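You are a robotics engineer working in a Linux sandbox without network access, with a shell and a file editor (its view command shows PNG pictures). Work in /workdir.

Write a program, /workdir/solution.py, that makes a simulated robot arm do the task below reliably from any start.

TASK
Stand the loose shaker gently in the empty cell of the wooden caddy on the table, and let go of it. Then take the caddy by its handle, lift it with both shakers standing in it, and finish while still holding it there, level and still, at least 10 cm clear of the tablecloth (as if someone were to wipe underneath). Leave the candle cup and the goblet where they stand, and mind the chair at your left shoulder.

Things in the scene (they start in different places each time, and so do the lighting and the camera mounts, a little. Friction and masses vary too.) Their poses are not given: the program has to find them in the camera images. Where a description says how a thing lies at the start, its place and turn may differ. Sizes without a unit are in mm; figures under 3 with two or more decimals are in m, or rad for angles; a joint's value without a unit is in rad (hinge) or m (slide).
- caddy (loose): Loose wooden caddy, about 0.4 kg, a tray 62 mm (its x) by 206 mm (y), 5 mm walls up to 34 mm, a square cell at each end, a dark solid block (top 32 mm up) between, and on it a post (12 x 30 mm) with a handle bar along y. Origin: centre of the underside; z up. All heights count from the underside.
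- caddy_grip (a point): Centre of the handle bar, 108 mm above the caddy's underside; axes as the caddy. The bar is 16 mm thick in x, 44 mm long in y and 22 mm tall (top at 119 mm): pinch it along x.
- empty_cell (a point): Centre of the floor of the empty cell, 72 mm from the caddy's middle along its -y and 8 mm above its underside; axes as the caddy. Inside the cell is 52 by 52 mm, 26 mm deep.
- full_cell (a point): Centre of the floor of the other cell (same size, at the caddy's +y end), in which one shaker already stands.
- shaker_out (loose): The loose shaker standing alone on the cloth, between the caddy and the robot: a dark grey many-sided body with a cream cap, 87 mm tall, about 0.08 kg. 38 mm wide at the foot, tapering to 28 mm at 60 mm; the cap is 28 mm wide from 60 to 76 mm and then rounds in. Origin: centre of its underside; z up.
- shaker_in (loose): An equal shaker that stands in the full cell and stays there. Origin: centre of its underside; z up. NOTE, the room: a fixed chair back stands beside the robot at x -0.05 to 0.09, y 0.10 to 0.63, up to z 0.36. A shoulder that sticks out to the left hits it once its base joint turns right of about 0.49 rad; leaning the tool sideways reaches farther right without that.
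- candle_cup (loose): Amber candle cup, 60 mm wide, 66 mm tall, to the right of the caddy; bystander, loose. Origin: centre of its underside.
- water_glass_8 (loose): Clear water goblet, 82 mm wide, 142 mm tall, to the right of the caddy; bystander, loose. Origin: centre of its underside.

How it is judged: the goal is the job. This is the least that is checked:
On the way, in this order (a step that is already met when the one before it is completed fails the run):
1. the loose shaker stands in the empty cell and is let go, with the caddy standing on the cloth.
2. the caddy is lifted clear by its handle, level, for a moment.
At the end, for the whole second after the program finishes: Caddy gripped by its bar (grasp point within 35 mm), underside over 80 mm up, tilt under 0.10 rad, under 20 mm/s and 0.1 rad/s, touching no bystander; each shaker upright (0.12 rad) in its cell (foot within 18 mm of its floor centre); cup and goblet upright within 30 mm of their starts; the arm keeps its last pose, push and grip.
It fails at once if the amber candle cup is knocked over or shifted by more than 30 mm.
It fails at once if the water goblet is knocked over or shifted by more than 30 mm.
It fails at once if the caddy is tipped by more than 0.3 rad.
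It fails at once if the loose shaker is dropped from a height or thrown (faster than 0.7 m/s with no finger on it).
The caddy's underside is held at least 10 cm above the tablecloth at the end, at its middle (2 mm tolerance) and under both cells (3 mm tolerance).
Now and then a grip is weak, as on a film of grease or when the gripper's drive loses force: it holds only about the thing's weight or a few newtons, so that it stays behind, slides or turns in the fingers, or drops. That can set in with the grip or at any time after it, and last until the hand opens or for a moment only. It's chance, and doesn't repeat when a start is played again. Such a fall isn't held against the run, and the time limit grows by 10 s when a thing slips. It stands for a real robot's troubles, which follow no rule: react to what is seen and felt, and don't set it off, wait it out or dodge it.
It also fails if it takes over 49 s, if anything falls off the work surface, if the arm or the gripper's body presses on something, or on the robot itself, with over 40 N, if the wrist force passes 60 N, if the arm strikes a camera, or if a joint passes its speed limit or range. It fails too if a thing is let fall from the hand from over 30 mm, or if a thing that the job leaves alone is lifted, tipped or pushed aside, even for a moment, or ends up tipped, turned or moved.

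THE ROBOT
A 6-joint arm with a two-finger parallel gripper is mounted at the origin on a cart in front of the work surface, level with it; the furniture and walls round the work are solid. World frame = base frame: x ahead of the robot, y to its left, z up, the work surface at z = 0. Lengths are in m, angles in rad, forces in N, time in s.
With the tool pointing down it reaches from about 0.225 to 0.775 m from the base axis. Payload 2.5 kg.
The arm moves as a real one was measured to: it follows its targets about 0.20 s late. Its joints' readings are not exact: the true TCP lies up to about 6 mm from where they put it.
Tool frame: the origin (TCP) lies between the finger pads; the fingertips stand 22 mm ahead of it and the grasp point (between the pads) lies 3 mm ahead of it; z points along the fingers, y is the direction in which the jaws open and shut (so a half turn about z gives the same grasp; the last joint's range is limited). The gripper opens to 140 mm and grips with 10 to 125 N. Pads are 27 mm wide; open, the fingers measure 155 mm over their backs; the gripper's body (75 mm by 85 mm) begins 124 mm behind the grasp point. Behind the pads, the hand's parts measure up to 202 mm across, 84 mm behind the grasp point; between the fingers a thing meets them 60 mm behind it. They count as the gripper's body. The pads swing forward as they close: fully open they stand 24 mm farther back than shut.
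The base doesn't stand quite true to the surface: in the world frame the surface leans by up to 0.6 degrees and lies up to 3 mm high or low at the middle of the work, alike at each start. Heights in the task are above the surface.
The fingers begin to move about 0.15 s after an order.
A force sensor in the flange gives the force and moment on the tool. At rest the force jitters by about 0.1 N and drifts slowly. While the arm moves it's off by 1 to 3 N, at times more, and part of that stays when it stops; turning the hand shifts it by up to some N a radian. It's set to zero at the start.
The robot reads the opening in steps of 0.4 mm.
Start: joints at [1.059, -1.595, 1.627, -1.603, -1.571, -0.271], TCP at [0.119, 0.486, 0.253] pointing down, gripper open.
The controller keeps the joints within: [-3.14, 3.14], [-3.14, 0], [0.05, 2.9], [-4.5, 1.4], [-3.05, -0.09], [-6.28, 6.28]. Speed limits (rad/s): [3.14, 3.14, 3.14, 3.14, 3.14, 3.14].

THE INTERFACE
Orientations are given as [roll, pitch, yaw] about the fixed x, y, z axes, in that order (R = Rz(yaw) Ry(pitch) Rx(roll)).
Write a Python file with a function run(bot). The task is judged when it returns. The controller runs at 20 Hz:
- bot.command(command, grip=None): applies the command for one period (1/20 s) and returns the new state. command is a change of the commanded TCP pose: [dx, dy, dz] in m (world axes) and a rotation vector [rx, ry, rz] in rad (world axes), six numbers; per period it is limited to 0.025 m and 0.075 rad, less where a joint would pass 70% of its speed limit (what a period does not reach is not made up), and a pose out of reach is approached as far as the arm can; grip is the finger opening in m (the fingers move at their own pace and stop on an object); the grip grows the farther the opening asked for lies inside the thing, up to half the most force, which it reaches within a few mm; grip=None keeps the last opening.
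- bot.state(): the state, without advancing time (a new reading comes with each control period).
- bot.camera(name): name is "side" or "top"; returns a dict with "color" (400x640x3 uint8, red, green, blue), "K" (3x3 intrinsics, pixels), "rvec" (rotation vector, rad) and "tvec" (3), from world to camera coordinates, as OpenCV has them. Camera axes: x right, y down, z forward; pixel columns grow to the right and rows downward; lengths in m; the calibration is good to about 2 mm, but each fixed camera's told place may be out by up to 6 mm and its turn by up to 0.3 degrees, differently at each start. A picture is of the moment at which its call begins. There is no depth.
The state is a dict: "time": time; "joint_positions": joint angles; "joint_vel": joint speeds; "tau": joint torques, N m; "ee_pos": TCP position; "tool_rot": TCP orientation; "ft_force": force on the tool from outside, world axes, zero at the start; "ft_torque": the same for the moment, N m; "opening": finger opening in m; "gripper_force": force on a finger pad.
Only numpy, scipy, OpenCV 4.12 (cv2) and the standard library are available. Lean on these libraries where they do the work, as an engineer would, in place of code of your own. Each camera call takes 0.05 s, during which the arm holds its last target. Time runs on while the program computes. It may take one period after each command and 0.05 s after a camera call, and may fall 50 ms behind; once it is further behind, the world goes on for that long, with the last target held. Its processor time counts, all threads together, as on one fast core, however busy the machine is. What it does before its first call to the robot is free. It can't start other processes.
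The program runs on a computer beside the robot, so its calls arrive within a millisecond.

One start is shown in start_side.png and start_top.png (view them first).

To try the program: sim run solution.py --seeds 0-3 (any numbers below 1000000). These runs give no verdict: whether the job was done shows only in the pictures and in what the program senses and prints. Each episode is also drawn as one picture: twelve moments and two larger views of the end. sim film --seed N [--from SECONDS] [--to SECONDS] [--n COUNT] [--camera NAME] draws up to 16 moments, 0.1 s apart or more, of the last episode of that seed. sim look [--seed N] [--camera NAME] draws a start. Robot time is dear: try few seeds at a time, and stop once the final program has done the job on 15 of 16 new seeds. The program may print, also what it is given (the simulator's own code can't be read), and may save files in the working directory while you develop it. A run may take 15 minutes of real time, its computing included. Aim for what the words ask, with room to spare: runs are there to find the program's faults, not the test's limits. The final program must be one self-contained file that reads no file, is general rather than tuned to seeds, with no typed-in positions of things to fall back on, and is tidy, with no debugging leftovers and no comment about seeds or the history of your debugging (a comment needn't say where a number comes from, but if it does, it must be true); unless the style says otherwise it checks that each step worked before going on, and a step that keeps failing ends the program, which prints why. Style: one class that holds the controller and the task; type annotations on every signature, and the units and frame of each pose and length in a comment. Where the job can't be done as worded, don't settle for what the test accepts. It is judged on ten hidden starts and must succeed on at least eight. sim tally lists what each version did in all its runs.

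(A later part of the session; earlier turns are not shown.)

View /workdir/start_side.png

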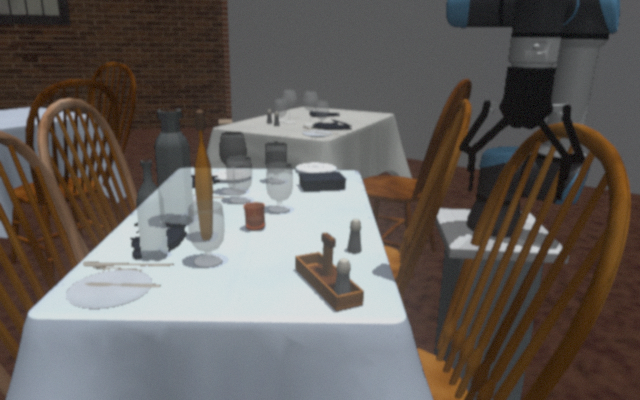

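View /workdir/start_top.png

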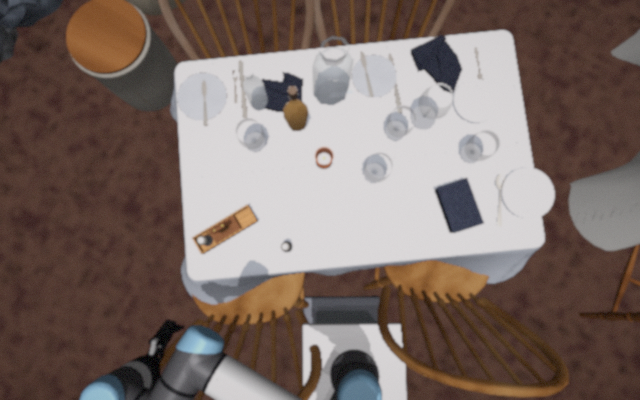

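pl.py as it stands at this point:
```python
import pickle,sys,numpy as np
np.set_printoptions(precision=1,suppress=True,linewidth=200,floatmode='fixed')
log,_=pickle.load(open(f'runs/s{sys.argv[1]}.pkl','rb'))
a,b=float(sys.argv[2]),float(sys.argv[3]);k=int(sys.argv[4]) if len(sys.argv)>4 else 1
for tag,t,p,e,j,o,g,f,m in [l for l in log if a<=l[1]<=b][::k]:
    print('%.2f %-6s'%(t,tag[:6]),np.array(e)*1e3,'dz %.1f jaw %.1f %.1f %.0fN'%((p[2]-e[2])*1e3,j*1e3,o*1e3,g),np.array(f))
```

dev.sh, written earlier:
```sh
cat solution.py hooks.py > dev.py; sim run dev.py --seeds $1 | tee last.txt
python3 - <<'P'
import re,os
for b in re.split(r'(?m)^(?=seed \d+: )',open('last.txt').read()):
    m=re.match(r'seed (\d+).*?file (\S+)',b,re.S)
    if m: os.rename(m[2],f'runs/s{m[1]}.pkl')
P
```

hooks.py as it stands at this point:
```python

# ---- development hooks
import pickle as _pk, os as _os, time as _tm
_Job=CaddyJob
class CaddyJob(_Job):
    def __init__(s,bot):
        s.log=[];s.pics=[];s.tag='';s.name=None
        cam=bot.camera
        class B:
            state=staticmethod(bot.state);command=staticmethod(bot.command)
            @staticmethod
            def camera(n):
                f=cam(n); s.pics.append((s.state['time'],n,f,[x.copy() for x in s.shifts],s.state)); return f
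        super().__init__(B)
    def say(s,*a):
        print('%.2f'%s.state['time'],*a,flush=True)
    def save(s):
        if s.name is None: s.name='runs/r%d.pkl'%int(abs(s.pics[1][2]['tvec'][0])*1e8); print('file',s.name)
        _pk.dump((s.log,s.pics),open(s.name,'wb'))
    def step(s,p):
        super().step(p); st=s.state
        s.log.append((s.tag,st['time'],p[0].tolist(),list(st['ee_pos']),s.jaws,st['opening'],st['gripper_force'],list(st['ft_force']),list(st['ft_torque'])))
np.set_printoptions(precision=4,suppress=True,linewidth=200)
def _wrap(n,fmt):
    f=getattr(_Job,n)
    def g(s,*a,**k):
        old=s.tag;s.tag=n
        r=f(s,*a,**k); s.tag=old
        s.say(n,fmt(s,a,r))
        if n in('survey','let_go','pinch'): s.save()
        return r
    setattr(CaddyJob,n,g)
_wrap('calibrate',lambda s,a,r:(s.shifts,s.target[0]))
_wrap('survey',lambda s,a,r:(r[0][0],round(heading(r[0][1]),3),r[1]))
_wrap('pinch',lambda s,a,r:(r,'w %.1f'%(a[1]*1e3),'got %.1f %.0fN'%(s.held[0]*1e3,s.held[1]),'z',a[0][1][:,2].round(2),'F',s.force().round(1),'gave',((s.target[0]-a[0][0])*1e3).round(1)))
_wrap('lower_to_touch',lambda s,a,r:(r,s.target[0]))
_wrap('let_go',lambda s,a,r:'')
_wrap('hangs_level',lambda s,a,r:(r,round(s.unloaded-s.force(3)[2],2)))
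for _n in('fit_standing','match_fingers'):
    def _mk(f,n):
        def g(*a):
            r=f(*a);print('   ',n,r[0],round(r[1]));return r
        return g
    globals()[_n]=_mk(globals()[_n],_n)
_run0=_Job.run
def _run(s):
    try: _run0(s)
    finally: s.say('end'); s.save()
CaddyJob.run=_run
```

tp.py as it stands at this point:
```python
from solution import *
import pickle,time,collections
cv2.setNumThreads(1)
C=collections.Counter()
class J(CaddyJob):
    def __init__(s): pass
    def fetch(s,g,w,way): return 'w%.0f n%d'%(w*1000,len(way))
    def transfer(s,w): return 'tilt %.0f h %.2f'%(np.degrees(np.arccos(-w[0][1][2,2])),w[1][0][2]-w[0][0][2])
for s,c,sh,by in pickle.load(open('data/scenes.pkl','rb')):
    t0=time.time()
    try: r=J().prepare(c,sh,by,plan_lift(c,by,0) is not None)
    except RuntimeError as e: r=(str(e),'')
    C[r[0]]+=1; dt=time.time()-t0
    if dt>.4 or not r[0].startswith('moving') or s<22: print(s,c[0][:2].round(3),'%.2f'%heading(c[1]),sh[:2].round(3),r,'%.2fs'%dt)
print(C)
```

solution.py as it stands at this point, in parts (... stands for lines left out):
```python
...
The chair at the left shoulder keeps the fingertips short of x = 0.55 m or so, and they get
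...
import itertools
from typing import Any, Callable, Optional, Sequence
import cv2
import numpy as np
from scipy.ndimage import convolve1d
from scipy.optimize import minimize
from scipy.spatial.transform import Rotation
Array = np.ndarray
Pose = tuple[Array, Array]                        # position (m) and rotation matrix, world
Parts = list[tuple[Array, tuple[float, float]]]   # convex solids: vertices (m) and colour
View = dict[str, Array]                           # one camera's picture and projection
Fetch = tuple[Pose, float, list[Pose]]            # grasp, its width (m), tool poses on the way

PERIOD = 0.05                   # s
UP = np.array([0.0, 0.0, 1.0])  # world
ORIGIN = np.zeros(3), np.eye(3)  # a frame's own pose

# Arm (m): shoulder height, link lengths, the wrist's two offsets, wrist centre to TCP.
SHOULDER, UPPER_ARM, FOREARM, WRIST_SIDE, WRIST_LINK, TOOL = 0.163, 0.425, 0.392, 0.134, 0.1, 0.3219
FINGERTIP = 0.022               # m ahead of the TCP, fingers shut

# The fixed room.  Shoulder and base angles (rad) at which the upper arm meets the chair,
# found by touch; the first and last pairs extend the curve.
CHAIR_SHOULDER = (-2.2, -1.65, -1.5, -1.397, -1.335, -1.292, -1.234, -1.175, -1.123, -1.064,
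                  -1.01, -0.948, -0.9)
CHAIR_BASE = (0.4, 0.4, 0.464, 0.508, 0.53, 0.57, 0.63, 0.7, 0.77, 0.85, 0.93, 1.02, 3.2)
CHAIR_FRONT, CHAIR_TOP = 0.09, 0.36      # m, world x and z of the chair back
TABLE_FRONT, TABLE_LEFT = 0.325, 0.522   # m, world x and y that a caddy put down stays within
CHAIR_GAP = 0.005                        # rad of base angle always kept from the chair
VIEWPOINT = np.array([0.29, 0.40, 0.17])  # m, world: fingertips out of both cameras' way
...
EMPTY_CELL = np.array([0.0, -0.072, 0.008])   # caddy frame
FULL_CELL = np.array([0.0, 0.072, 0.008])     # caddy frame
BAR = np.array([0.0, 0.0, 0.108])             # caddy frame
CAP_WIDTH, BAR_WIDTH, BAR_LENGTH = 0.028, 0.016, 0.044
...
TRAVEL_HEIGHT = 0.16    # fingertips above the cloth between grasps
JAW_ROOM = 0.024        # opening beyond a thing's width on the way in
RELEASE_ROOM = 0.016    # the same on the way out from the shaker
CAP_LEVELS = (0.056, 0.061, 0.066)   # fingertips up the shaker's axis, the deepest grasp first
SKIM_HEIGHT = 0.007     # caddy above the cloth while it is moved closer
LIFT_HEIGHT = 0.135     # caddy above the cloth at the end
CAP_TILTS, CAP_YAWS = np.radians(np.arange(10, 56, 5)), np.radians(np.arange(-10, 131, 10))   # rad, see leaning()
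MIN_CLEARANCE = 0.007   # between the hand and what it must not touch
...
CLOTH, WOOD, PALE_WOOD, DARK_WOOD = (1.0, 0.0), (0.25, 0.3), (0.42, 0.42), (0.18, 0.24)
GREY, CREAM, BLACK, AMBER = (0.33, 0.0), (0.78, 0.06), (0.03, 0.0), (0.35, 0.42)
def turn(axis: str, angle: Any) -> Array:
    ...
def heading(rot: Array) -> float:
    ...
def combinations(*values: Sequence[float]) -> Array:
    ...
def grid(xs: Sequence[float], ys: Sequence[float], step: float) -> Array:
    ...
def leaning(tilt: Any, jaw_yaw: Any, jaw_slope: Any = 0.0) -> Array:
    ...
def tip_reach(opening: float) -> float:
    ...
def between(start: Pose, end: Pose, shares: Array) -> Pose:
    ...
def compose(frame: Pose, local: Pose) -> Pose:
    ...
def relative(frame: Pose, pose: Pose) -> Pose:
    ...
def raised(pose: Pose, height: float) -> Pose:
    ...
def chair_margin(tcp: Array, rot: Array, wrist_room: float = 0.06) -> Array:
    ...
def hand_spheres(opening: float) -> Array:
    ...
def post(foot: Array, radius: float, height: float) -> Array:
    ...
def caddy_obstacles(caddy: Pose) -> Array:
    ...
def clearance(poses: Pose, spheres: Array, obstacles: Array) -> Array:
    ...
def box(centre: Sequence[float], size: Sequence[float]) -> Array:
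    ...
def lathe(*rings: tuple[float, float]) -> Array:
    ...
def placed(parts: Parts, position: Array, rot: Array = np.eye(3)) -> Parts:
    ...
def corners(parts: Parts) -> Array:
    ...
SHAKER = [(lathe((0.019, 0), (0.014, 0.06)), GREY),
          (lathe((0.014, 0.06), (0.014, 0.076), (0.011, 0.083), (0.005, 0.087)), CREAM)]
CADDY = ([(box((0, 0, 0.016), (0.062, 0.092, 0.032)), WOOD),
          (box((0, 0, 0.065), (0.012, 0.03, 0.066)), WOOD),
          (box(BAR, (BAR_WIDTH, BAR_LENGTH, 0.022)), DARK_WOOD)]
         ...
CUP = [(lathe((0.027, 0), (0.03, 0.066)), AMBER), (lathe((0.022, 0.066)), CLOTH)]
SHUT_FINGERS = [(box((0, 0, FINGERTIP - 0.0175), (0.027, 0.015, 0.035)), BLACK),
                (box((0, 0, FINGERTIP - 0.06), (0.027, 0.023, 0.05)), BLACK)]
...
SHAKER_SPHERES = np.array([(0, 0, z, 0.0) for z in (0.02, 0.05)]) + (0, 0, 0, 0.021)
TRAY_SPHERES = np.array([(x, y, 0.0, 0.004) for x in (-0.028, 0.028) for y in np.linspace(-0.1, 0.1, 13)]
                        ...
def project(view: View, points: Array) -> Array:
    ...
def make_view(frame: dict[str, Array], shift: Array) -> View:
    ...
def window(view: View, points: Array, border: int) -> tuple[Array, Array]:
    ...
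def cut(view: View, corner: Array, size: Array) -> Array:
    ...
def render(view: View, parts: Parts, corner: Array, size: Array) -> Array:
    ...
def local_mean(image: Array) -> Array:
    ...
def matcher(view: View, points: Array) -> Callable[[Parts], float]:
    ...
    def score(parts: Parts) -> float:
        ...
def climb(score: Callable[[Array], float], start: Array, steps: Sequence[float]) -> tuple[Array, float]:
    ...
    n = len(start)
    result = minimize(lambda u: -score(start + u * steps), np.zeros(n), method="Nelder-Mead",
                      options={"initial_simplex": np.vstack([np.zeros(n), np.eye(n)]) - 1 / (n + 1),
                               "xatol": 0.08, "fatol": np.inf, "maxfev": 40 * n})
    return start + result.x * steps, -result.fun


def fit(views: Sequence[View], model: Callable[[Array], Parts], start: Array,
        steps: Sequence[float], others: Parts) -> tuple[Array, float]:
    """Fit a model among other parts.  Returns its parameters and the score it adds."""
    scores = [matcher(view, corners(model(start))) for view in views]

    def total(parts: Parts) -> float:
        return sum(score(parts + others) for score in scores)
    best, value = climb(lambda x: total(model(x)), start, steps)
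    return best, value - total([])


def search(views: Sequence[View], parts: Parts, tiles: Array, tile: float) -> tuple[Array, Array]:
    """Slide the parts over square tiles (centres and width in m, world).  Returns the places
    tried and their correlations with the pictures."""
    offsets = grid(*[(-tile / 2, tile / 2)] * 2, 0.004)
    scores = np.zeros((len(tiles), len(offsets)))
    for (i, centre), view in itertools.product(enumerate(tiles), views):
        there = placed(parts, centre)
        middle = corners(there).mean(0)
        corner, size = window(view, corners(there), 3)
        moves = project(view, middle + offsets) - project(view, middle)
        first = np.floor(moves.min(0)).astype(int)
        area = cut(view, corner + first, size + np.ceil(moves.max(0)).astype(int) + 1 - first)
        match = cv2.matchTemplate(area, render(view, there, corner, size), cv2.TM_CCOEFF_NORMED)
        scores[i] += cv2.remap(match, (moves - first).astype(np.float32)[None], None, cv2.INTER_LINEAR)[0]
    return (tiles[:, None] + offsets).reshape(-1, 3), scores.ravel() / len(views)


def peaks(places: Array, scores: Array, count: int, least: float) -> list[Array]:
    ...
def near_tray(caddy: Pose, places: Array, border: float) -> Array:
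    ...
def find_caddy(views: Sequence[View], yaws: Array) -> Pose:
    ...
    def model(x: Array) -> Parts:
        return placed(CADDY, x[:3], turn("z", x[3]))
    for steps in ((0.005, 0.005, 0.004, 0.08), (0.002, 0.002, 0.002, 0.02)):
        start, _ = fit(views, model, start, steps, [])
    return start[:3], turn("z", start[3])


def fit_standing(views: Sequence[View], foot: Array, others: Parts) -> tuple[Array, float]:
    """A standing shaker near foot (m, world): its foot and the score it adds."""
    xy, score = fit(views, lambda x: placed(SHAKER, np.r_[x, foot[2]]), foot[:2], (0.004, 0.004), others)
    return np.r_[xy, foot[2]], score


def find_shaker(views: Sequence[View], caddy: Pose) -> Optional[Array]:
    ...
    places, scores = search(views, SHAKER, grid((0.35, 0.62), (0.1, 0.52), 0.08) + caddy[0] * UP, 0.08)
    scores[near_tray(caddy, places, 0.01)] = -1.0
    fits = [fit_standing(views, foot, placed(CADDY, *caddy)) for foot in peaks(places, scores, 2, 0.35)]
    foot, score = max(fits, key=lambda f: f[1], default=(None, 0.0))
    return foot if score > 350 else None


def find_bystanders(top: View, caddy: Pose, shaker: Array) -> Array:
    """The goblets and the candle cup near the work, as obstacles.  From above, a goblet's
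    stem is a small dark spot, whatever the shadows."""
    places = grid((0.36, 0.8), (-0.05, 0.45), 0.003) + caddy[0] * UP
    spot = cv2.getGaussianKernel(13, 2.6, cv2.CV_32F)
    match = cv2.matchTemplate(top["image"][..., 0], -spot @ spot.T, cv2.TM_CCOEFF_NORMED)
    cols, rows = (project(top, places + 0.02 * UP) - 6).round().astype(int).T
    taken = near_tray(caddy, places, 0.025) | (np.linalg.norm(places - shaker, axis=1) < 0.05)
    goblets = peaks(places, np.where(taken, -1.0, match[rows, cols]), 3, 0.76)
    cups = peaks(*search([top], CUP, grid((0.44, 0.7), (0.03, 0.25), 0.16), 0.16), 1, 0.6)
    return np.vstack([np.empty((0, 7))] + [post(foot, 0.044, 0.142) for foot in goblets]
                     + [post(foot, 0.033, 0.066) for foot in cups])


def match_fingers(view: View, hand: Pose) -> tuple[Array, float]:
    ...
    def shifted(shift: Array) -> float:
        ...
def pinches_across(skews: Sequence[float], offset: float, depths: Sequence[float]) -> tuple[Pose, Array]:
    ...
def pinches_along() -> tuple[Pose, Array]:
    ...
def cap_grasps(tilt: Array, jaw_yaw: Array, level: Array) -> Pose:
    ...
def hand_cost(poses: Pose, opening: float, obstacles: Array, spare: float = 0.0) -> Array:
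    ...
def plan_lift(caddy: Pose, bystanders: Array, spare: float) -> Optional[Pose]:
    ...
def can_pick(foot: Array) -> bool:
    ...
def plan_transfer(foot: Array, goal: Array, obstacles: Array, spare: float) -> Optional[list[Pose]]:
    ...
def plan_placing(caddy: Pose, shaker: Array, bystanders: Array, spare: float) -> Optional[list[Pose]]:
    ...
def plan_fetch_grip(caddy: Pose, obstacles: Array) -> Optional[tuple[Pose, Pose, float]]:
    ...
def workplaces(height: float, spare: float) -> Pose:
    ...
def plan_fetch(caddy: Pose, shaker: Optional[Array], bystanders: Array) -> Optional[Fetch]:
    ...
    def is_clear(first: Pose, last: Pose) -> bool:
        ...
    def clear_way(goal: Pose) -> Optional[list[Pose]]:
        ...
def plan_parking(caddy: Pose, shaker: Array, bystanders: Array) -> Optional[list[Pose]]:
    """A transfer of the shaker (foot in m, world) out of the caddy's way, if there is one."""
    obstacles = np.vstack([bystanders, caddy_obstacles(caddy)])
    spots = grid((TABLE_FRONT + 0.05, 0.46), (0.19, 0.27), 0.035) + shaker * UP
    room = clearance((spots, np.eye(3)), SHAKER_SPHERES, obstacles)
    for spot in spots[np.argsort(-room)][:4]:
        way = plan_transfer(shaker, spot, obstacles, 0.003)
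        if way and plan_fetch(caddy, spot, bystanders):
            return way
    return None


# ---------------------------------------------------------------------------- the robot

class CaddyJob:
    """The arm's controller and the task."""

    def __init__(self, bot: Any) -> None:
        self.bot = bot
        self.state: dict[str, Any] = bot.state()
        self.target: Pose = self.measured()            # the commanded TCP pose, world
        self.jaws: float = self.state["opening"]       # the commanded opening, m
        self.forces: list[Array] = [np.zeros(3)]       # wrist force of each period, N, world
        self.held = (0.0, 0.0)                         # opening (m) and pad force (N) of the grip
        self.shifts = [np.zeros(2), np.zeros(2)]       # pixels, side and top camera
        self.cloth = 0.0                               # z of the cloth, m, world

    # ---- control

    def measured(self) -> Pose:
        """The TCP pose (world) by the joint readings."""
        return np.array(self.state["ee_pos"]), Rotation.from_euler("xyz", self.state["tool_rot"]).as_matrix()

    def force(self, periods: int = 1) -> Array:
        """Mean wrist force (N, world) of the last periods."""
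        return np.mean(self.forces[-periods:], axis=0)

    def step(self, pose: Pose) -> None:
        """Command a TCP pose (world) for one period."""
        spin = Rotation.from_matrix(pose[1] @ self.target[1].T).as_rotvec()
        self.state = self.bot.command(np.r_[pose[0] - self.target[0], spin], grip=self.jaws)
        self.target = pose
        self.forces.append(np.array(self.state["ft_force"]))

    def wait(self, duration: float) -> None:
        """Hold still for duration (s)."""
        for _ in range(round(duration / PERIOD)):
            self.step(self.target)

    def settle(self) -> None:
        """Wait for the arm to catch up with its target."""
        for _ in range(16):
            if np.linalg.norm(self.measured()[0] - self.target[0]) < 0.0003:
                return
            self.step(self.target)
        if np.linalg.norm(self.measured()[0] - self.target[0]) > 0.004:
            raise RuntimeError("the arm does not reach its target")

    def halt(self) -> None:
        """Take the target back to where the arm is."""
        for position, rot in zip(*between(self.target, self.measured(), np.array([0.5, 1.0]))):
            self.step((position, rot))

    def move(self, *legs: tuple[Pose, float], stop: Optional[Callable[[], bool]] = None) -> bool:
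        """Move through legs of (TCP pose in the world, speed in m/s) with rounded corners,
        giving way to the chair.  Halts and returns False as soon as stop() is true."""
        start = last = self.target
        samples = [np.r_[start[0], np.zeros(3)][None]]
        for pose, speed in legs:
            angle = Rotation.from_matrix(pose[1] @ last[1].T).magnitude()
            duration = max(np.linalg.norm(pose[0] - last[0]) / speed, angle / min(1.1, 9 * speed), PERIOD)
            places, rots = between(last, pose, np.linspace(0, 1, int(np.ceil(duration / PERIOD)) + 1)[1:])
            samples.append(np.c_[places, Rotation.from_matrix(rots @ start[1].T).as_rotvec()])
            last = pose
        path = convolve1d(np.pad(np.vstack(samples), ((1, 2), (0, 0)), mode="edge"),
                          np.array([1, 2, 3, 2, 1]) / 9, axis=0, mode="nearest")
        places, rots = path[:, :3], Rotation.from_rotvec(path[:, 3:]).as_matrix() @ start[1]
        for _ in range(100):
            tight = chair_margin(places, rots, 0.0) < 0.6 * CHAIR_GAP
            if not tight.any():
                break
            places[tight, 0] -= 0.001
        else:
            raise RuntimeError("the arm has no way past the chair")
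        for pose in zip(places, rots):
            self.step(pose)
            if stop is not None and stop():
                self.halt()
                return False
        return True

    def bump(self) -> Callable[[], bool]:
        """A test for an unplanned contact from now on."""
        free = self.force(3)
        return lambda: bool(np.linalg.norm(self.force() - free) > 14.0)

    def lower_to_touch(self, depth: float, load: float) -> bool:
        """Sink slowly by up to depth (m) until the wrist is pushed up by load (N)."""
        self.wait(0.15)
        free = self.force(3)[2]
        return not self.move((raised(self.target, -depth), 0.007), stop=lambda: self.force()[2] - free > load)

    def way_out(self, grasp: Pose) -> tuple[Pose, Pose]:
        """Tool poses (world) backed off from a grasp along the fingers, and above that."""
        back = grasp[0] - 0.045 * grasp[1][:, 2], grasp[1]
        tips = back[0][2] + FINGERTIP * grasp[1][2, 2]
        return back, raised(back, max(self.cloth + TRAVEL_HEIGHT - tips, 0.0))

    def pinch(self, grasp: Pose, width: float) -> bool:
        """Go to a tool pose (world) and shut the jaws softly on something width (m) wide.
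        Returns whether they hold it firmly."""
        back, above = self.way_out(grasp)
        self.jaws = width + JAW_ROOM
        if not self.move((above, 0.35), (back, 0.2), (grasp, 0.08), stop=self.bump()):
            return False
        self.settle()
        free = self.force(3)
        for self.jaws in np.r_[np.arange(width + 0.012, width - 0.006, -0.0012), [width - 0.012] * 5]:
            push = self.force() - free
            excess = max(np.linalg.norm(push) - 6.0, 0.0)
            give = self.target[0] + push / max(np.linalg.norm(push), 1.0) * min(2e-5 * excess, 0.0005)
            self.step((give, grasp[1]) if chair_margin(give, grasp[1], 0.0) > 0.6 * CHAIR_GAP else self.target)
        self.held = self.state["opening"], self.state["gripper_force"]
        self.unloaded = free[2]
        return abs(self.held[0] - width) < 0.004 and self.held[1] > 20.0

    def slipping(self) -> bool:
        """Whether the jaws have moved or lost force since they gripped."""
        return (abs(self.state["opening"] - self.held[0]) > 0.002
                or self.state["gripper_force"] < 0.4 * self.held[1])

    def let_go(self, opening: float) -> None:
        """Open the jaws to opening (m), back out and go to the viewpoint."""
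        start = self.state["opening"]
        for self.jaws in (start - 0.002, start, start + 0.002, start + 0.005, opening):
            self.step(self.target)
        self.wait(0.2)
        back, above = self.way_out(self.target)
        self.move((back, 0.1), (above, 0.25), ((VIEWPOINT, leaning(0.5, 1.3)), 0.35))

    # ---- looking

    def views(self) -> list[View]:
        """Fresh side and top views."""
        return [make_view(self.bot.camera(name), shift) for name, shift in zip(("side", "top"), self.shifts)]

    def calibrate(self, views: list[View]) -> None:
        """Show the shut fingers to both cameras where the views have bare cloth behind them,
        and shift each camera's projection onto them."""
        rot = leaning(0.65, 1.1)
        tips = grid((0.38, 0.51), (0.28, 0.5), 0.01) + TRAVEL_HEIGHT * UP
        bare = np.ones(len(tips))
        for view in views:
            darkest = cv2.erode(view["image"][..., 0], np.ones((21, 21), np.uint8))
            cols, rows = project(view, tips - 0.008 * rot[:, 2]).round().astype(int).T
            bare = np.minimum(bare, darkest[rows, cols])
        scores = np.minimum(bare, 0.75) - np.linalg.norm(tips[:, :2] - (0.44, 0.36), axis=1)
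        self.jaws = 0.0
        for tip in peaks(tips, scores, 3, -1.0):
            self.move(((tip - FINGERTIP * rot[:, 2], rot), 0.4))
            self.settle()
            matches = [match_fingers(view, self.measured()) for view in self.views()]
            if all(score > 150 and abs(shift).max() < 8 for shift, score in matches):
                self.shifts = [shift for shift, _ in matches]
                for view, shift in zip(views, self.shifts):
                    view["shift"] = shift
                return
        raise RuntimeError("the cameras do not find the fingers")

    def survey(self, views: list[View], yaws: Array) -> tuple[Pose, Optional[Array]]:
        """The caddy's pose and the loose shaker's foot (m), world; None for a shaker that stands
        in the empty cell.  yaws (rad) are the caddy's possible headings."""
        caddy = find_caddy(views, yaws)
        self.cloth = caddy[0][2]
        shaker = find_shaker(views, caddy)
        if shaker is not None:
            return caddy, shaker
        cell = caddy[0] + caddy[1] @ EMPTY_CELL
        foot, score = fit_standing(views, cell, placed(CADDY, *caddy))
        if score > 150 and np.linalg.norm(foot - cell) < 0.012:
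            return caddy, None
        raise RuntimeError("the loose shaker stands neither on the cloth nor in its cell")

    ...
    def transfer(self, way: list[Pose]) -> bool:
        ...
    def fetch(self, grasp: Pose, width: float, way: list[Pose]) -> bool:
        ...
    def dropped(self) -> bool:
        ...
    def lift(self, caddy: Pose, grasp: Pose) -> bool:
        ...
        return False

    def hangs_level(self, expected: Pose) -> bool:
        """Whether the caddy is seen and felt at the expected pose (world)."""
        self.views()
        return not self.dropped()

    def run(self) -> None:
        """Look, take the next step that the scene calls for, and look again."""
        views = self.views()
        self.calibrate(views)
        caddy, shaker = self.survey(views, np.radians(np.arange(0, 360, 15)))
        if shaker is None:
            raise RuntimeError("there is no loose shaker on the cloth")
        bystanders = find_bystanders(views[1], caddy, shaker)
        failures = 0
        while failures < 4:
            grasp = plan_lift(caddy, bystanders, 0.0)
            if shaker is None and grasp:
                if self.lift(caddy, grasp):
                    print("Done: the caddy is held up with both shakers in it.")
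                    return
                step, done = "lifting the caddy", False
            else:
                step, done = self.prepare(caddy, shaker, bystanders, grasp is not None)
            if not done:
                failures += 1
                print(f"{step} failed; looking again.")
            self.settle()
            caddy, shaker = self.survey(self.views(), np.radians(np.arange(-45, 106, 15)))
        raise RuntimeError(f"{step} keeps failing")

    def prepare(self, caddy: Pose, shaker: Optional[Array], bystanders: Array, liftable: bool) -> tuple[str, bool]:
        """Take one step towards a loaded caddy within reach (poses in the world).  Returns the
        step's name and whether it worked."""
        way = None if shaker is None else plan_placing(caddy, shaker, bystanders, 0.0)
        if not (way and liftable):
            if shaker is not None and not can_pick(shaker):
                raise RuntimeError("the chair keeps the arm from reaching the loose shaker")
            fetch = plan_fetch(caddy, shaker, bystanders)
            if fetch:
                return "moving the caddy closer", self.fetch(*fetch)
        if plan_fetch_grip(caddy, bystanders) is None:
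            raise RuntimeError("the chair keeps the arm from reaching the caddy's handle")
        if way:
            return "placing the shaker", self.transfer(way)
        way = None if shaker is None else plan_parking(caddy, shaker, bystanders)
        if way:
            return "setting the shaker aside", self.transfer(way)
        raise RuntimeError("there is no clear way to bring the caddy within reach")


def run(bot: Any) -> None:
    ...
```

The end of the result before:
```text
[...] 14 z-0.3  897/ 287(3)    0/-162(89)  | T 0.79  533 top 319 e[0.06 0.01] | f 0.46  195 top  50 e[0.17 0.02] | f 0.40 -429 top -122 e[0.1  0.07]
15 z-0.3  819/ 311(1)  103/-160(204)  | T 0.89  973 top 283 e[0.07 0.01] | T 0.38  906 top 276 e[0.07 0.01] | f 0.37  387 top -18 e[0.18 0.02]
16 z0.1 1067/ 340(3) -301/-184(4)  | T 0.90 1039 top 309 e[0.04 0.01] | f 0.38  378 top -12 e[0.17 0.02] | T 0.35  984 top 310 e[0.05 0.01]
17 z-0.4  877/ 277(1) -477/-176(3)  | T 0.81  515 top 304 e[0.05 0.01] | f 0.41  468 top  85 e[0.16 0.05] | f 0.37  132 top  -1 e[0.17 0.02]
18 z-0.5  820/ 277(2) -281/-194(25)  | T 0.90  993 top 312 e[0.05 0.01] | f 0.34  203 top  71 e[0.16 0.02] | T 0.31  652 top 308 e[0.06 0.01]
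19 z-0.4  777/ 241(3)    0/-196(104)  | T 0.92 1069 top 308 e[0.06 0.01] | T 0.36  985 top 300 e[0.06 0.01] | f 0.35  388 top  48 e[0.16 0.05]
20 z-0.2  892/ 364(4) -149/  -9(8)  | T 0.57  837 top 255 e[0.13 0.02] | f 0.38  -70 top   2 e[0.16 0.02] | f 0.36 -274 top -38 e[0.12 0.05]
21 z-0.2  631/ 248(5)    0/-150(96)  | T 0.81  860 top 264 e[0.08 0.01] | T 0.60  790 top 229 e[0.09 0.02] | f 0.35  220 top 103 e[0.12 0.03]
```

```bash
cd /workdir; python3 - <<'E'
t=open('solution.py').read()
def rep(a,b):
    global t
    assert a in t,a
    t=t.replace(a,b)
def sec(a,b,new):
    global t
    i=t.index(a); j=t.index(b,i); t=t[:i]+new+t[j:]
sec('def fit(views','def search(','''def fit(views: Sequence[View], model: Callable[[Array], Parts], start: Array,
        steps: Sequence[float], others: Parts) -> tuple[Array, list[float]]:
    """Fit a model among other parts.  Returns its parameters and the score it adds in each view."""
    scores = [matcher(view, corners(model(start))) for view in views]
    best, _ = climb(lambda x: sum(score(model(x) + others) for score in scores), start, steps)
    return best, [score(model(best) + others) - score(others) for score in scores]


''')
sec('def fit_standing','def find_bystanders','''def standing_near(views: Sequence[View], foot: Array, caddy: Pose) -> Optional[Array]:
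    """The foot (m, world) of a shaker that stands at about foot, if the top view bears it out."""
    xy, gains = fit(views, lambda x: placed(SHAKER, np.r_[x, foot[2]]), foot[:2], (0.004, 0.004),
                    placed(CADDY, *caddy))
    return np.r_[xy, foot[2]] if gains[1] > 185 and np.linalg.norm(xy - foot[:2]) < 0.014 else None


def find_shaker(views: Sequence[View], caddy: Pose) -> Optional[Array]:
    """Foot (m, world) of a shaker that stands on the cloth, if there is one."""
    places, scores = search(views, SHAKER, grid((0.35, 0.62), (0.1, 0.52), 0.08) + caddy[0] * UP, 0.08)
    scores[near_tray(caddy, places, 0.01)] = -1.0
    feet = (standing_near(views, place, caddy) for place in peaks(places, scores, 4, 0.3))
    return next((foot for foot in feet if foot is not None), None)


''')
sec('    def settle','    def move(','''    def settle(self) -> None:
        """Wait for the arm to come to rest at its target."""
        for periods in range(16):
            before = self.measured()[0]
            self.step(self.target)
            if periods >= 3 and np.linalg.norm(self.measured()[0] - before) < 0.00015:
                break
        if np.linalg.norm(self.measured()[0] - self.target[0]) > 0.005:
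            raise RuntimeError("the arm does not reach its target")

    def halt(self) -> None:
        """Take the target back to where the arm is, less its sag under load."""
        here = self.measured()
        count = 1 + int(np.linalg.norm(here[0] - self.target[0]) / 0.02
                        + Rotation.from_matrix(here[1] @ self.target[1].T).magnitude() / 0.06)
        for pose in zip(*between(self.target, here, np.arange(1, count + 1) / count)):
            self.step(pose)

''')
rep("where the arm is, less its sag under load.","where the arm is.")
sec('    def bump(','    def way_out','''    def stand_down(self, tcp: Array, load: float) -> bool:
        """Sink towards the TCP position (m, world) at which the held thing should stand, until
        the wrist is pushed up by load (N).  Returns False if it catches well above there."""
        self.settle()
        free, goal = self.force(3)[2], (tcp, self.target[1])
        legs = [(raised(goal, height), speed) for height, speed in ((0.045, 0.12), (0.003, 0.03))
                if self.target[0][2] > tcp[2] + height]
        if not legs or self.move(*legs, stop=lambda: self.force()[2] - free > load + 1.5):
            self.move((raised(goal, -0.004), 0.008), stop=lambda: self.force()[2] - free > load)
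        return bool(self.target[0][2] - tcp[2] < 0.018)

''')
sec('    def pinch(','    # ---- looking','''    def width(self) -> float:
        """Width (m) of what is between the pads: the opening reads less as the fingers flex."""
        return self.state["opening"] + FINGER_FLEX * self.state["gripper_force"]

    def pinch(self, grasp: Pose, width: float) -> bool:
        """Go to a tool pose (world) and shut the jaws softly on something width (m) wide.
        Returns whether they hold it firmly."""
        back, above = self.way_out(grasp)
        self.jaws = width + JAW_ROOM
        self.move((above, 0.35))
        free = self.force(3)
        if not self.move((back, 0.2), (grasp, 0.08), stop=lambda: np.linalg.norm(self.force() - free) > 12.0):
            return False
        self.wait(0.2)
        for self.jaws in (width + 0.018, width + 0.015, width + 0.012):
            self.step(self.target)
        self.unloaded = self.force(3)[2]
        for self.jaws in np.r_[np.arange(width + 0.01, width - 0.005, -0.0015), [width - 0.012] * 6]:
            self.step(self.target)
        self.gripped = self.width()
        return abs(self.gripped - width) < 0.004 and not self.slipping()

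    def slipping(self) -> bool:
        """Whether the grip has lost force or changed its width."""
        return self.state["gripper_force"] < 25.0 or abs(self.width() - self.gripped) > 0.002

    def holding(self) -> bool:
        """Whether the thing is still between the pads, however weakly held."""
        return self.state["opening"] > self.jaws + 0.002

    def dropped(self) -> bool:
        """Whether the caddy no longer hangs firmly in the jaws."""
        return self.slipping() or self.unloaded - self.force(3)[2] < 1.8

    def let_go(self, opening: float) -> None:
        """Open the jaws to opening (m), back out and go to the viewpoint."""
        start = self.state["opening"]
        for self.jaws in np.minimum((start, start + 0.002, start + 0.004, start + 0.007, opening), opening):
            self.step(self.target)
        self.wait(0.2)
        back, above = self.way_out(self.target)
        self.move((back, 0.1), (above, 0.25), ((VIEWPOINT, leaning(0.5, 1.3)), 0.35))
        self.settle()

''')
rep('''        self.held = (0.0, 0.0)                         # opening (m) and pad force (N) of the grip
''','''        self.gripped = 0.0                             # width of the thing when gripped, m
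        self.unloaded = 0.0                            # upward wrist force before that, N
''')
rep('''FINGERTIP = 0.022               # m ahead of the TCP, fingers shut
''','''FINGERTIP = 0.022               # m ahead of the TCP, fingers shut
FINGER_FLEX = 7e-5              # m of opening per N on the pads
''')
sec('        shaker = find_shaker(views, caddy)\n','    def run(self)','''        if standing_near(views, caddy[0] + caddy[1] @ EMPTY_CELL, caddy) is not None:
            return caddy, None
        shaker = find_shaker(views, caddy)
        if shaker is None:
            raise RuntimeError("the loose shaker stands neither on the cloth nor in its cell")
        return caddy, shaker

    def hangs_level(self, caddy: Pose) -> bool:
        """Whether the side camera sees the loaded caddy level at about this pose (world)."""
        loaded = CADDY + placed(SHAKER, EMPTY_CELL)

        def model(x: Array) -> Parts:
            rot = caddy[1] @ turn("x", x[1])
            return placed(loaded, caddy[0] + caddy[1] @ BAR + x[0] * UP - rot @ BAR, rot)
        (rise, tilt), gains = fit(self.views()[:1], model, np.zeros(2), (0.008, 0.04), [])
        return gains[0] > 800 and rise > -0.012 and abs(tilt) < 0.06

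    # ---- the steps; each returns whether it worked

    def transfer(self, way: list[Pose], caddy: Pose) -> bool:
        """Take the shaker along a way of tool poses (world), stand it down and let go.  One that
        slips is stood down at once, unless it is over the caddy; one that catches is put back."""
        grasp, lifted, over, release = way
        foot = -grasp[0] * (1, 1, 0) + self.shaker * (1, 1, 0)

        def over_cloth() -> bool:
            return not near_tray(caddy, self.measured()[0] + foot, 0.03)

        done = self.pinch(grasp, CAP_WIDTH)
        if done:
            start = self.measured()[0]
            done = self.move((lifted, 0.09), (over, 0.14),
                             stop=lambda: self.slipping() and (not self.holding() or over_cloth()))
            if done:
                done = self.stand_down(release[0], 1.5)
                if not done:
                    self.move((over, 0.09), (lifted, 0.14))
            if not done and self.holding():
                self.stand_down(np.r_[self.target[0][:2], grasp[0][2]], 1.5)
        self.let_go(CAP_WIDTH + RELEASE_ROOM)
        return done

    def fetch(self, grasp: Pose, width: float, way: list[Pose]) -> bool:
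        """Pinch the bar (tool pose in the world, width in m), skim the caddy along a way of tool
        poses, stand it down and let go."""
        done = self.pinch(grasp, width)
        if done:
            self.move((raised(grasp, SKIM_HEIGHT), 0.03))
            self.wait(0.2)
            done = not self.dropped() and self.move(*[(raised(pose, SKIM_HEIGHT), 0.07) for pose in way],
                                                    stop=self.dropped)
            if done:
                self.stand_down(way[-1][0], 2.5)
        self.let_go(width + JAW_ROOM)
        return done

    def lift(self, caddy: Pose, grasp: Pose) -> bool:
        """Pinch the bar of the caddy (poses in the world) and lift it.  Unless it then hangs
        high, level and firmly held, stand it down again and let go."""
        if self.pinch(grasp, BAR_WIDTH):
            if self.move((raised(grasp, 0.008), 0.04), (raised(grasp, LIFT_HEIGHT), 0.11), stop=self.slipping):
                self.settle()
                if self.hangs_level(raised(caddy, LIFT_HEIGHT)):
                    self.wait(0.15)
                    if not self.dropped():
                        return True
            if self.holding():
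                self.stand_down(grasp[0], 2.5)
        self.let_go(BAR_WIDTH + JAW_ROOM)
        return False

''')
rep('''        foot = -grasp[0] * (1, 1, 0) + self.shaker * (1, 1, 0)

        def over_cloth() -> bool:
            return not near_tray(caddy, self.measured()[0] + foot, 0.03)
''','''
        def can_stand() -> bool:
            tcp, rot = self.measured()
            return (np.linalg.norm((tcp - grasp[0])[:2]) < 0.003
                    or not near_tray(caddy, tcp + FINGERTIP * rot[:, 2], 0.028))
''')
rep("over_cloth()","can_stand()")
rep("            start = self.measured()[0]\n            done = self.move((lifted","            done = self.move((lifted")
rep("self.transfer(way)","self.transfer(way, caddy)")
rep("            self.settle()\n            caddy, shaker = self.survey","            caddy, shaker = self.survey")
open('solution.py','w').write(t)
t=open('hooks.py').read()
rep("'got %.1f %.0fN'%(s.held[0]*1e3,s.held[1])","'got %.1f %.0fN'%(s.gripped*1e3,s.state['gripper_force'])")
rep(",'gave',((s.target[0]-a[0][0])*1e3).round(1)","")
rep("_wrap('lower_to_touch',lambda s,a,r:(r,s.target[0]))","_wrap('stand_down',lambda s,a,r:(r,'dz %.1f'%((s.target[0]-a[0])[2]*1e3)))")
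rep("('fit_standing','match_fingers')","('fit','match_fingers')")
rep("print('   ',n,r[0],round(r[1]))","(n!='fit' or len(r[0])==2 and r[1][-1]>100) and print('   ',n,r[0],np.round(r[1]))")
open('hooks.py','w').write(t)
t=open('tp.py').read(); rep("transfer(s,w)","transfer(s,w,c)"); open('tp.py','w').write(t)
E
bash dev.sh 8,18
```

```text
seed 8: ran (18.51 s, 0.46 s of it while the program computed)
  peaks (forces smoothed over 0.04 s; joint_speed as a share of its limit): {'wrist_N': 6.9, 'joint_speed': 0.48}
  printed:
        match_fingers [ 1.5758 -1.4139] 286.0
        match_fingers [0.177 1.242] 252.0
    2.20 calibrate ([array([ 1.5758, -1.4139]), array([0.177, 1.242])], array([0.3881, 0.296 , 0.1775]))
        fit [0.4141 0.256 ] [528. 298.]
    2.20 survey (array([0.4489, 0.3841, 0.0032]), 1.01, array([0.4141, 0.256 , 0.0032]))
    file runs/r12421631.pkl
    5.29 pinch (True, 'w 28.0', 'got 27.8 62N', 'z', array([ 0.43, -0.25, -0.87]), 'F', array([3.5, 1.6, 5.4]))
    9.29 stand_down (True, 'dz 3.4')
    11.79 let_go 
        fit [0.5109 0.3457] [276. 281.]
    11.79 survey (array([0.4484, 0.384 , 0.0033]), 1.004, None)
    14.86 pinch (True, 'w 16.0', 'got 18.6 61N', 'z', array([ 0.16, -0.1 , -0.98]), 'F', array([3. , 1. , 3.5]))
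        fit [-0.0009  0.0059] [3010.]
    16.96 hangs_level (np.True_, np.float64(6.31))
    Done: the caddy is held up with both shakers in it.
    17.21 end
seed 18: ran (29.23 s, 0.73 s of it while the program computed)
  peaks (forces smoothed over 0.04 s; joint_speed as a share of its limit): {'wrist_N': 5.81, 'joint_speed': 0.57}
  printed:
        match_fingers [0.7902 2.871 ] 302.0
        match_fingers [-2.012   0.8561] 218.0
    2.20 calibrate ([array([0.7902, 2.871 ]), array([-2.012 ,  0.8561])], array([0.4281, 0.366 , 0.1775]))
        fit [0.4305 0.2431] [689. 301.]
    2.20 survey (array([0.5364, 0.3711, 0.0021]), 0.33, array([0.4305, 0.2431, 0.0021]))
    file runs/r13941928.pkl
    5.85 pinch (True, 'w 49.0', 'got 49.4 58N', 'z', array([ 0.6 , -0.13, -0.79]), 'F', array([ 1.1, -4.3,  5.3]))
    9.85 stand_down (True, 'dz 1.0')
    12.25 let_go 
        fit [0.43  0.243] [250. 292.]
    12.25 survey (array([0.4148, 0.4014, 0.0013]), 0.256, array([0.43  , 0.243 , 0.0013]))
    15.62 pinch (True, 'w 28.0', 'got 28.2 62N', 'z', array([ 0.56, -0.1 , -0.82]), 'F', array([ 0.4, -3.1,  2.8]))
    19.57 stand_down (True, 'dz 1.5')
    21.92 let_go 
        fit [0.4324 0.332 ] [342. 296.]
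    21.92 survey (array([0.4147, 0.4017, 0.0015]), 0.258, None)
    25.58 pinch (True, 'w 16.0', 'got 18.6 61N', 'z', array([ 0.03, -0.12, -0.99]), 'F', array([-0.5, -1.3,  2.4]))
        fit [-0.0011  0.0065] [2988.]
    27.68 hangs_level (np.True_, np.float64(6.19))
    Done: the caddy is held up with both shakers in it.
    27.93 end
seed 8 drawn, picture: /workdir/pics/film_33_8.png
seed 18 drawn, picture: /workdir/pics/film_33_18.png
2 run
```

View /workdir/pics/film_33_18.png

```bash
cd /workdir; python3 pl.py 8 8.4 9.9;echo; python3 pl.py 8 14.2 15.3
```

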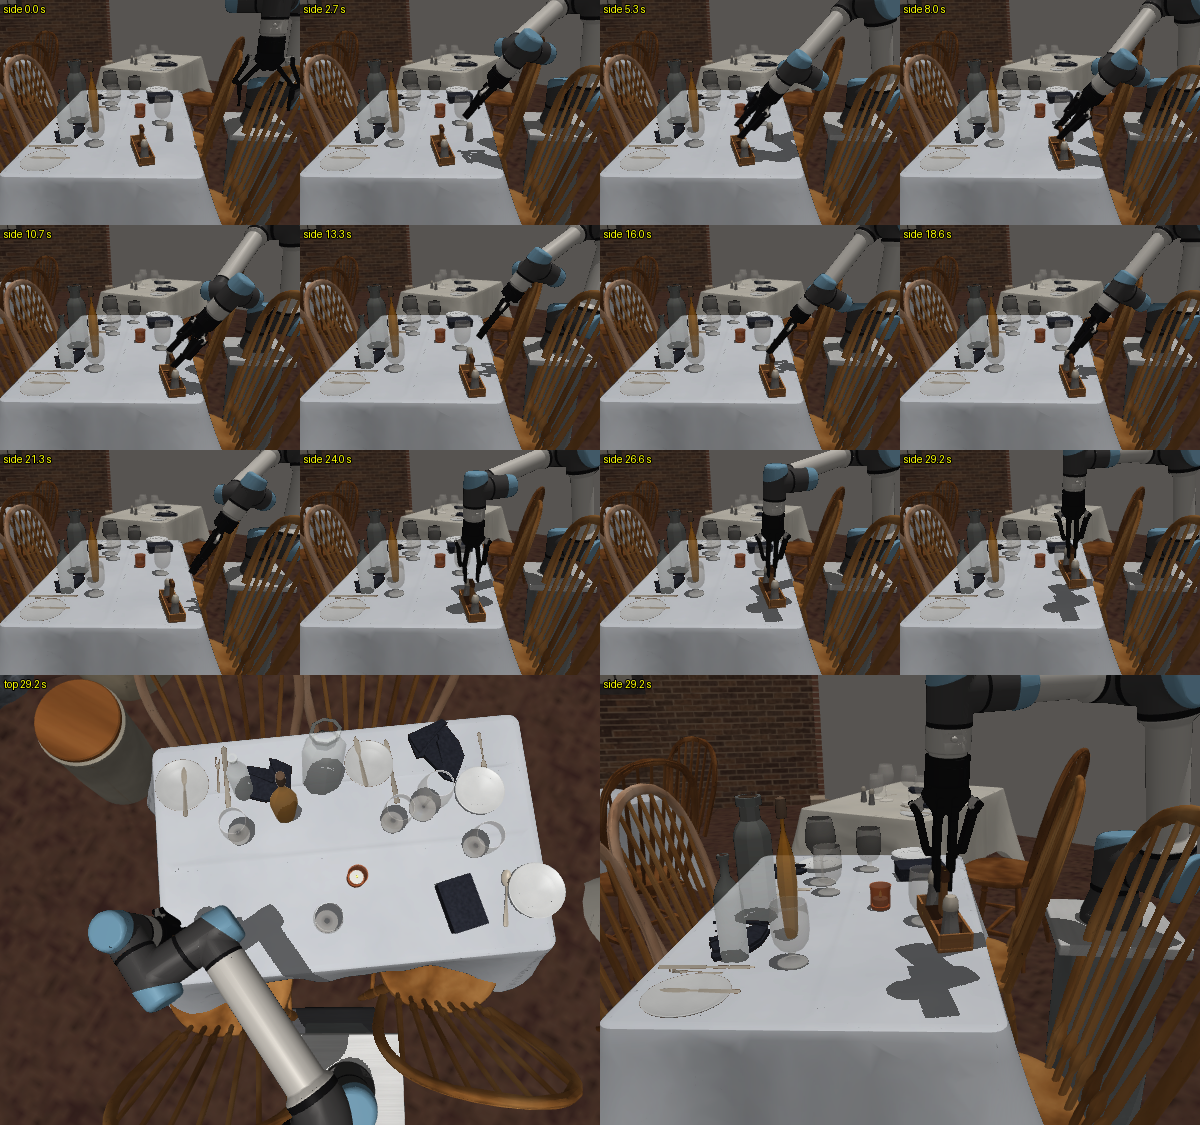

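```text
8.44 stand_ [500.5 351.2 108.9] dz -5.6 jaw 16.0 23.5 62N [3.7 1.5 1.2]
8.49 stand_ [500.5 351.2 107.4] dz -5.6 jaw 16.0 23.5 62N [3.6 2.0 0.9]
8.54 stand_ [500.5 351.2 106.0] dz -5.6 jaw 16.0 23.5 62N [3.4 1.6 1.4]
8.59 stand_ [500.5 351.2 104.6] dz -5.6 jaw 16.0 23.5 62N [3.2 0.8 0.9]
8.64 stand_ [500.5 351.2 103.1] dz -5.6 jaw 16.0 23.5 62N [3.4 1.0 1.3]
8.69 stand_ [500.5 351.2 101.7] dz -5.6 jaw 16.0 23.5 62N [4.1 1.1 1.1]
8.74 stand_ [500.5 351.2 100.2] dz -5.6 jaw 16.0 23.5 62N [3.2 2.2 1.1]
8.79 stand_ [500.5 351.2  98.8] dz -5.6 jaw 16.0 23.5 62N [3.5 1.4 1.2]
8.84 stand_ [500.5 351.2  97.3] dz -5.6 jaw 16.0 23.5 62N [3.7 1.8 0.6]
8.89 stand_ [500.5 351.2  95.9] dz -5.4 jaw 16.0 23.5 62N [4.0 2.1 0.7]
8.94 stand_ [500.5 351.2  94.5] dz -5.0 jaw 16.0 23.5 62N [3.8 1.8 1.0]
8.99 stand_ [500.5 351.2  93.1] dz -4.1 jaw 16.0 23.5 62N [4.5 1.2 1.1]
9.04 stand_ [500.5 351.2  91.8] dz -3.0 jaw 16.0 23.5 62N [4.6 1.2 0.4]
9.09 stand_ [500.5 351.2  90.8] dz -2.0 jaw 16.0 23.5 62N [4.2 0.9 1.4]
9.14 stand_ [500.5 351.2  90.1] dz -1.4 jaw 16.0 23.5 62N [4.3 0.7 0.8]
9.19 stand_ [500.5 351.2  89.6] dz -1.2 jaw 16.0 23.5 62N [4.1 1.0 0.3]
9.24 stand_ [500.5 351.2  89.2] dz -1.1 jaw 16.0 23.5 62N [3.4 0.7 3.3]
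9.29 stand_ [500.7 351.2  89.2] dz 0.1 jaw 16.0 23.5 62N [3.2 0.9 4.9]
9.34 let_go [500.7 351.2  89.1] dz 0.1 jaw 23.5 23.5 62N [2.7 0.9 5.2]
9.39 let_go [500.7 351.2  89.2] dz 0.0 jaw 25.5 23.5 62N [3.3 1.0 3.9]
9.44 let_go [500.7 351.2  89.2] dz 0.0 jaw 27.5 23.5 62N [3.4 1.4 2.4]
9.49 let_go [500.6 351.3  89.2] dz 0.0 jaw 30.5 23.9 57N [3.3 2.1 2.1]
9.54 let_go [500.5 351.2  89.1] dz 0.1 jaw 44.0 25.9 30N [3.4 1.4 0.6]
9.59 let_go [500.5 351.2  89.1] dz 0.1 jaw 44.0 27.5 7N [3.5 1.8 0.2]
9.64 let_go [500.5 351.2  89.1] dz 0.1 jaw 44.0 30.2 0N [3.2 1.7 1.2]
9.69 let_go [500.5 351.2  89.2] dz 0.0 jaw 44.0 40.6 0N [3.3 1.7 1.2]
9.74 let_go [500.5 351.2  89.2] dz 0.0 jaw 44.0 43.8 0N [3.2 1.8 1.1]
9.79 let_go [500.5 351.2  89.2] dz 0.5 jaw 44.0 44.2 0N [3.4 1.6 1.2]
9.84 let_go [500.5 351.2  89.2] dz 1.9 jaw 44.0 44.2 0N [3.6 1.8 1.4]
9.89 let_go [500.3 351.2  89.4] dz 4.6 jaw 44.0 44.2 0N [3.6 1.6 0.9]

14.21 pinch  [449.4 383.4 105.4] dz -0.0 jaw 21.5 25.9 0N [4.1 1.3 0.3]
14.26 pinch  [449.4 383.4 105.4] dz -0.0 jaw 20.0 24.7 0N [4.4 1.3 0.5]
14.31 pinch  [449.4 383.4 105.4] dz -0.0 jaw 18.5 23.1 0N [4.2 1.1 0.2]
14.36 pinch  [449.4 383.4 105.4] dz -0.0 jaw 17.0 21.5 0N [4.2 1.6 0.7]
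14.41 pinch  [449.4 383.4 105.4] dz 0.0 jaw 15.5 19.9 0N [4.3 1.5 0.1]
14.46 pinch  [449.4 383.4 105.4] dz -0.0 jaw 14.0 18.7 0N [4.6 1.3 0.3]
14.51 pinch  [449.4 383.3 105.4] dz 0.0 jaw 12.5 17.1 1N [3.4 0.5 1.3]
14.56 pinch  [449.4 383.4 105.5] dz -0.1 jaw 11.0 15.9 9N [3.7 1.1 1.1]
14.61 pinch  [449.5 383.5 105.6] dz -0.2 jaw 4.0 15.1 31N [3.8 1.5 1.7]
14.66 pinch  [449.5 383.5 105.6] dz -0.2 jaw 4.0 14.7 54N [3.1 1.2 3.1]
14.71 pinch  [449.5 383.5 105.7] dz -0.3 jaw 4.0 14.3 61N [2.9 0.9 3.4]
14.76 pinch  [449.5 383.5 105.7] dz -0.3 jaw 4.0 14.3 61N [3.2 1.2 3.5]
14.81 pinch  [449.5 383.5 105.6] dz -0.3 jaw 4.0 14.3 61N [3.1 1.3 3.3]
14.86 pinch  [449.5 383.5 105.7] dz -0.3 jaw 4.0 14.3 61N [3.0 1.0 3.5]
14.91        [449.5 383.5 105.7] dz -0.1 jaw 4.0 14.3 61N [2.6 1.2 3.1]
14.96        [449.5 383.5 105.7] dz 0.4 jaw 4.0 14.3 61N [3.3 0.9 2.8]
15.01        [449.5 383.5 105.7] dz 1.5 jaw 4.0 14.3 61N [4.0 1.4 1.0]
15.06        [449.4 383.4 105.8] dz 2.8 jaw 4.0 14.3 61N [ 4.8  1.9 -2.7]
15.11        [449.2 383.3 105.9] dz 4.2 jaw 4.0 14.3 61N [ 4.5  1.3 -5.8]
15.16        [449.0 383.2 106.4] dz 5.8 jaw 4.0 14.3 61N [ 4.3  1.1 -5.8]
15.21        [448.9 383.1 107.4] dz 7.7 jaw 4.0 14.3 61N [ 4.4  1.2 -6.3]
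15.26        [448.9 383.2 108.8] dz 10.3 jaw 4.0 14.3 61N [ 4.7  1.3 -5.8]
```

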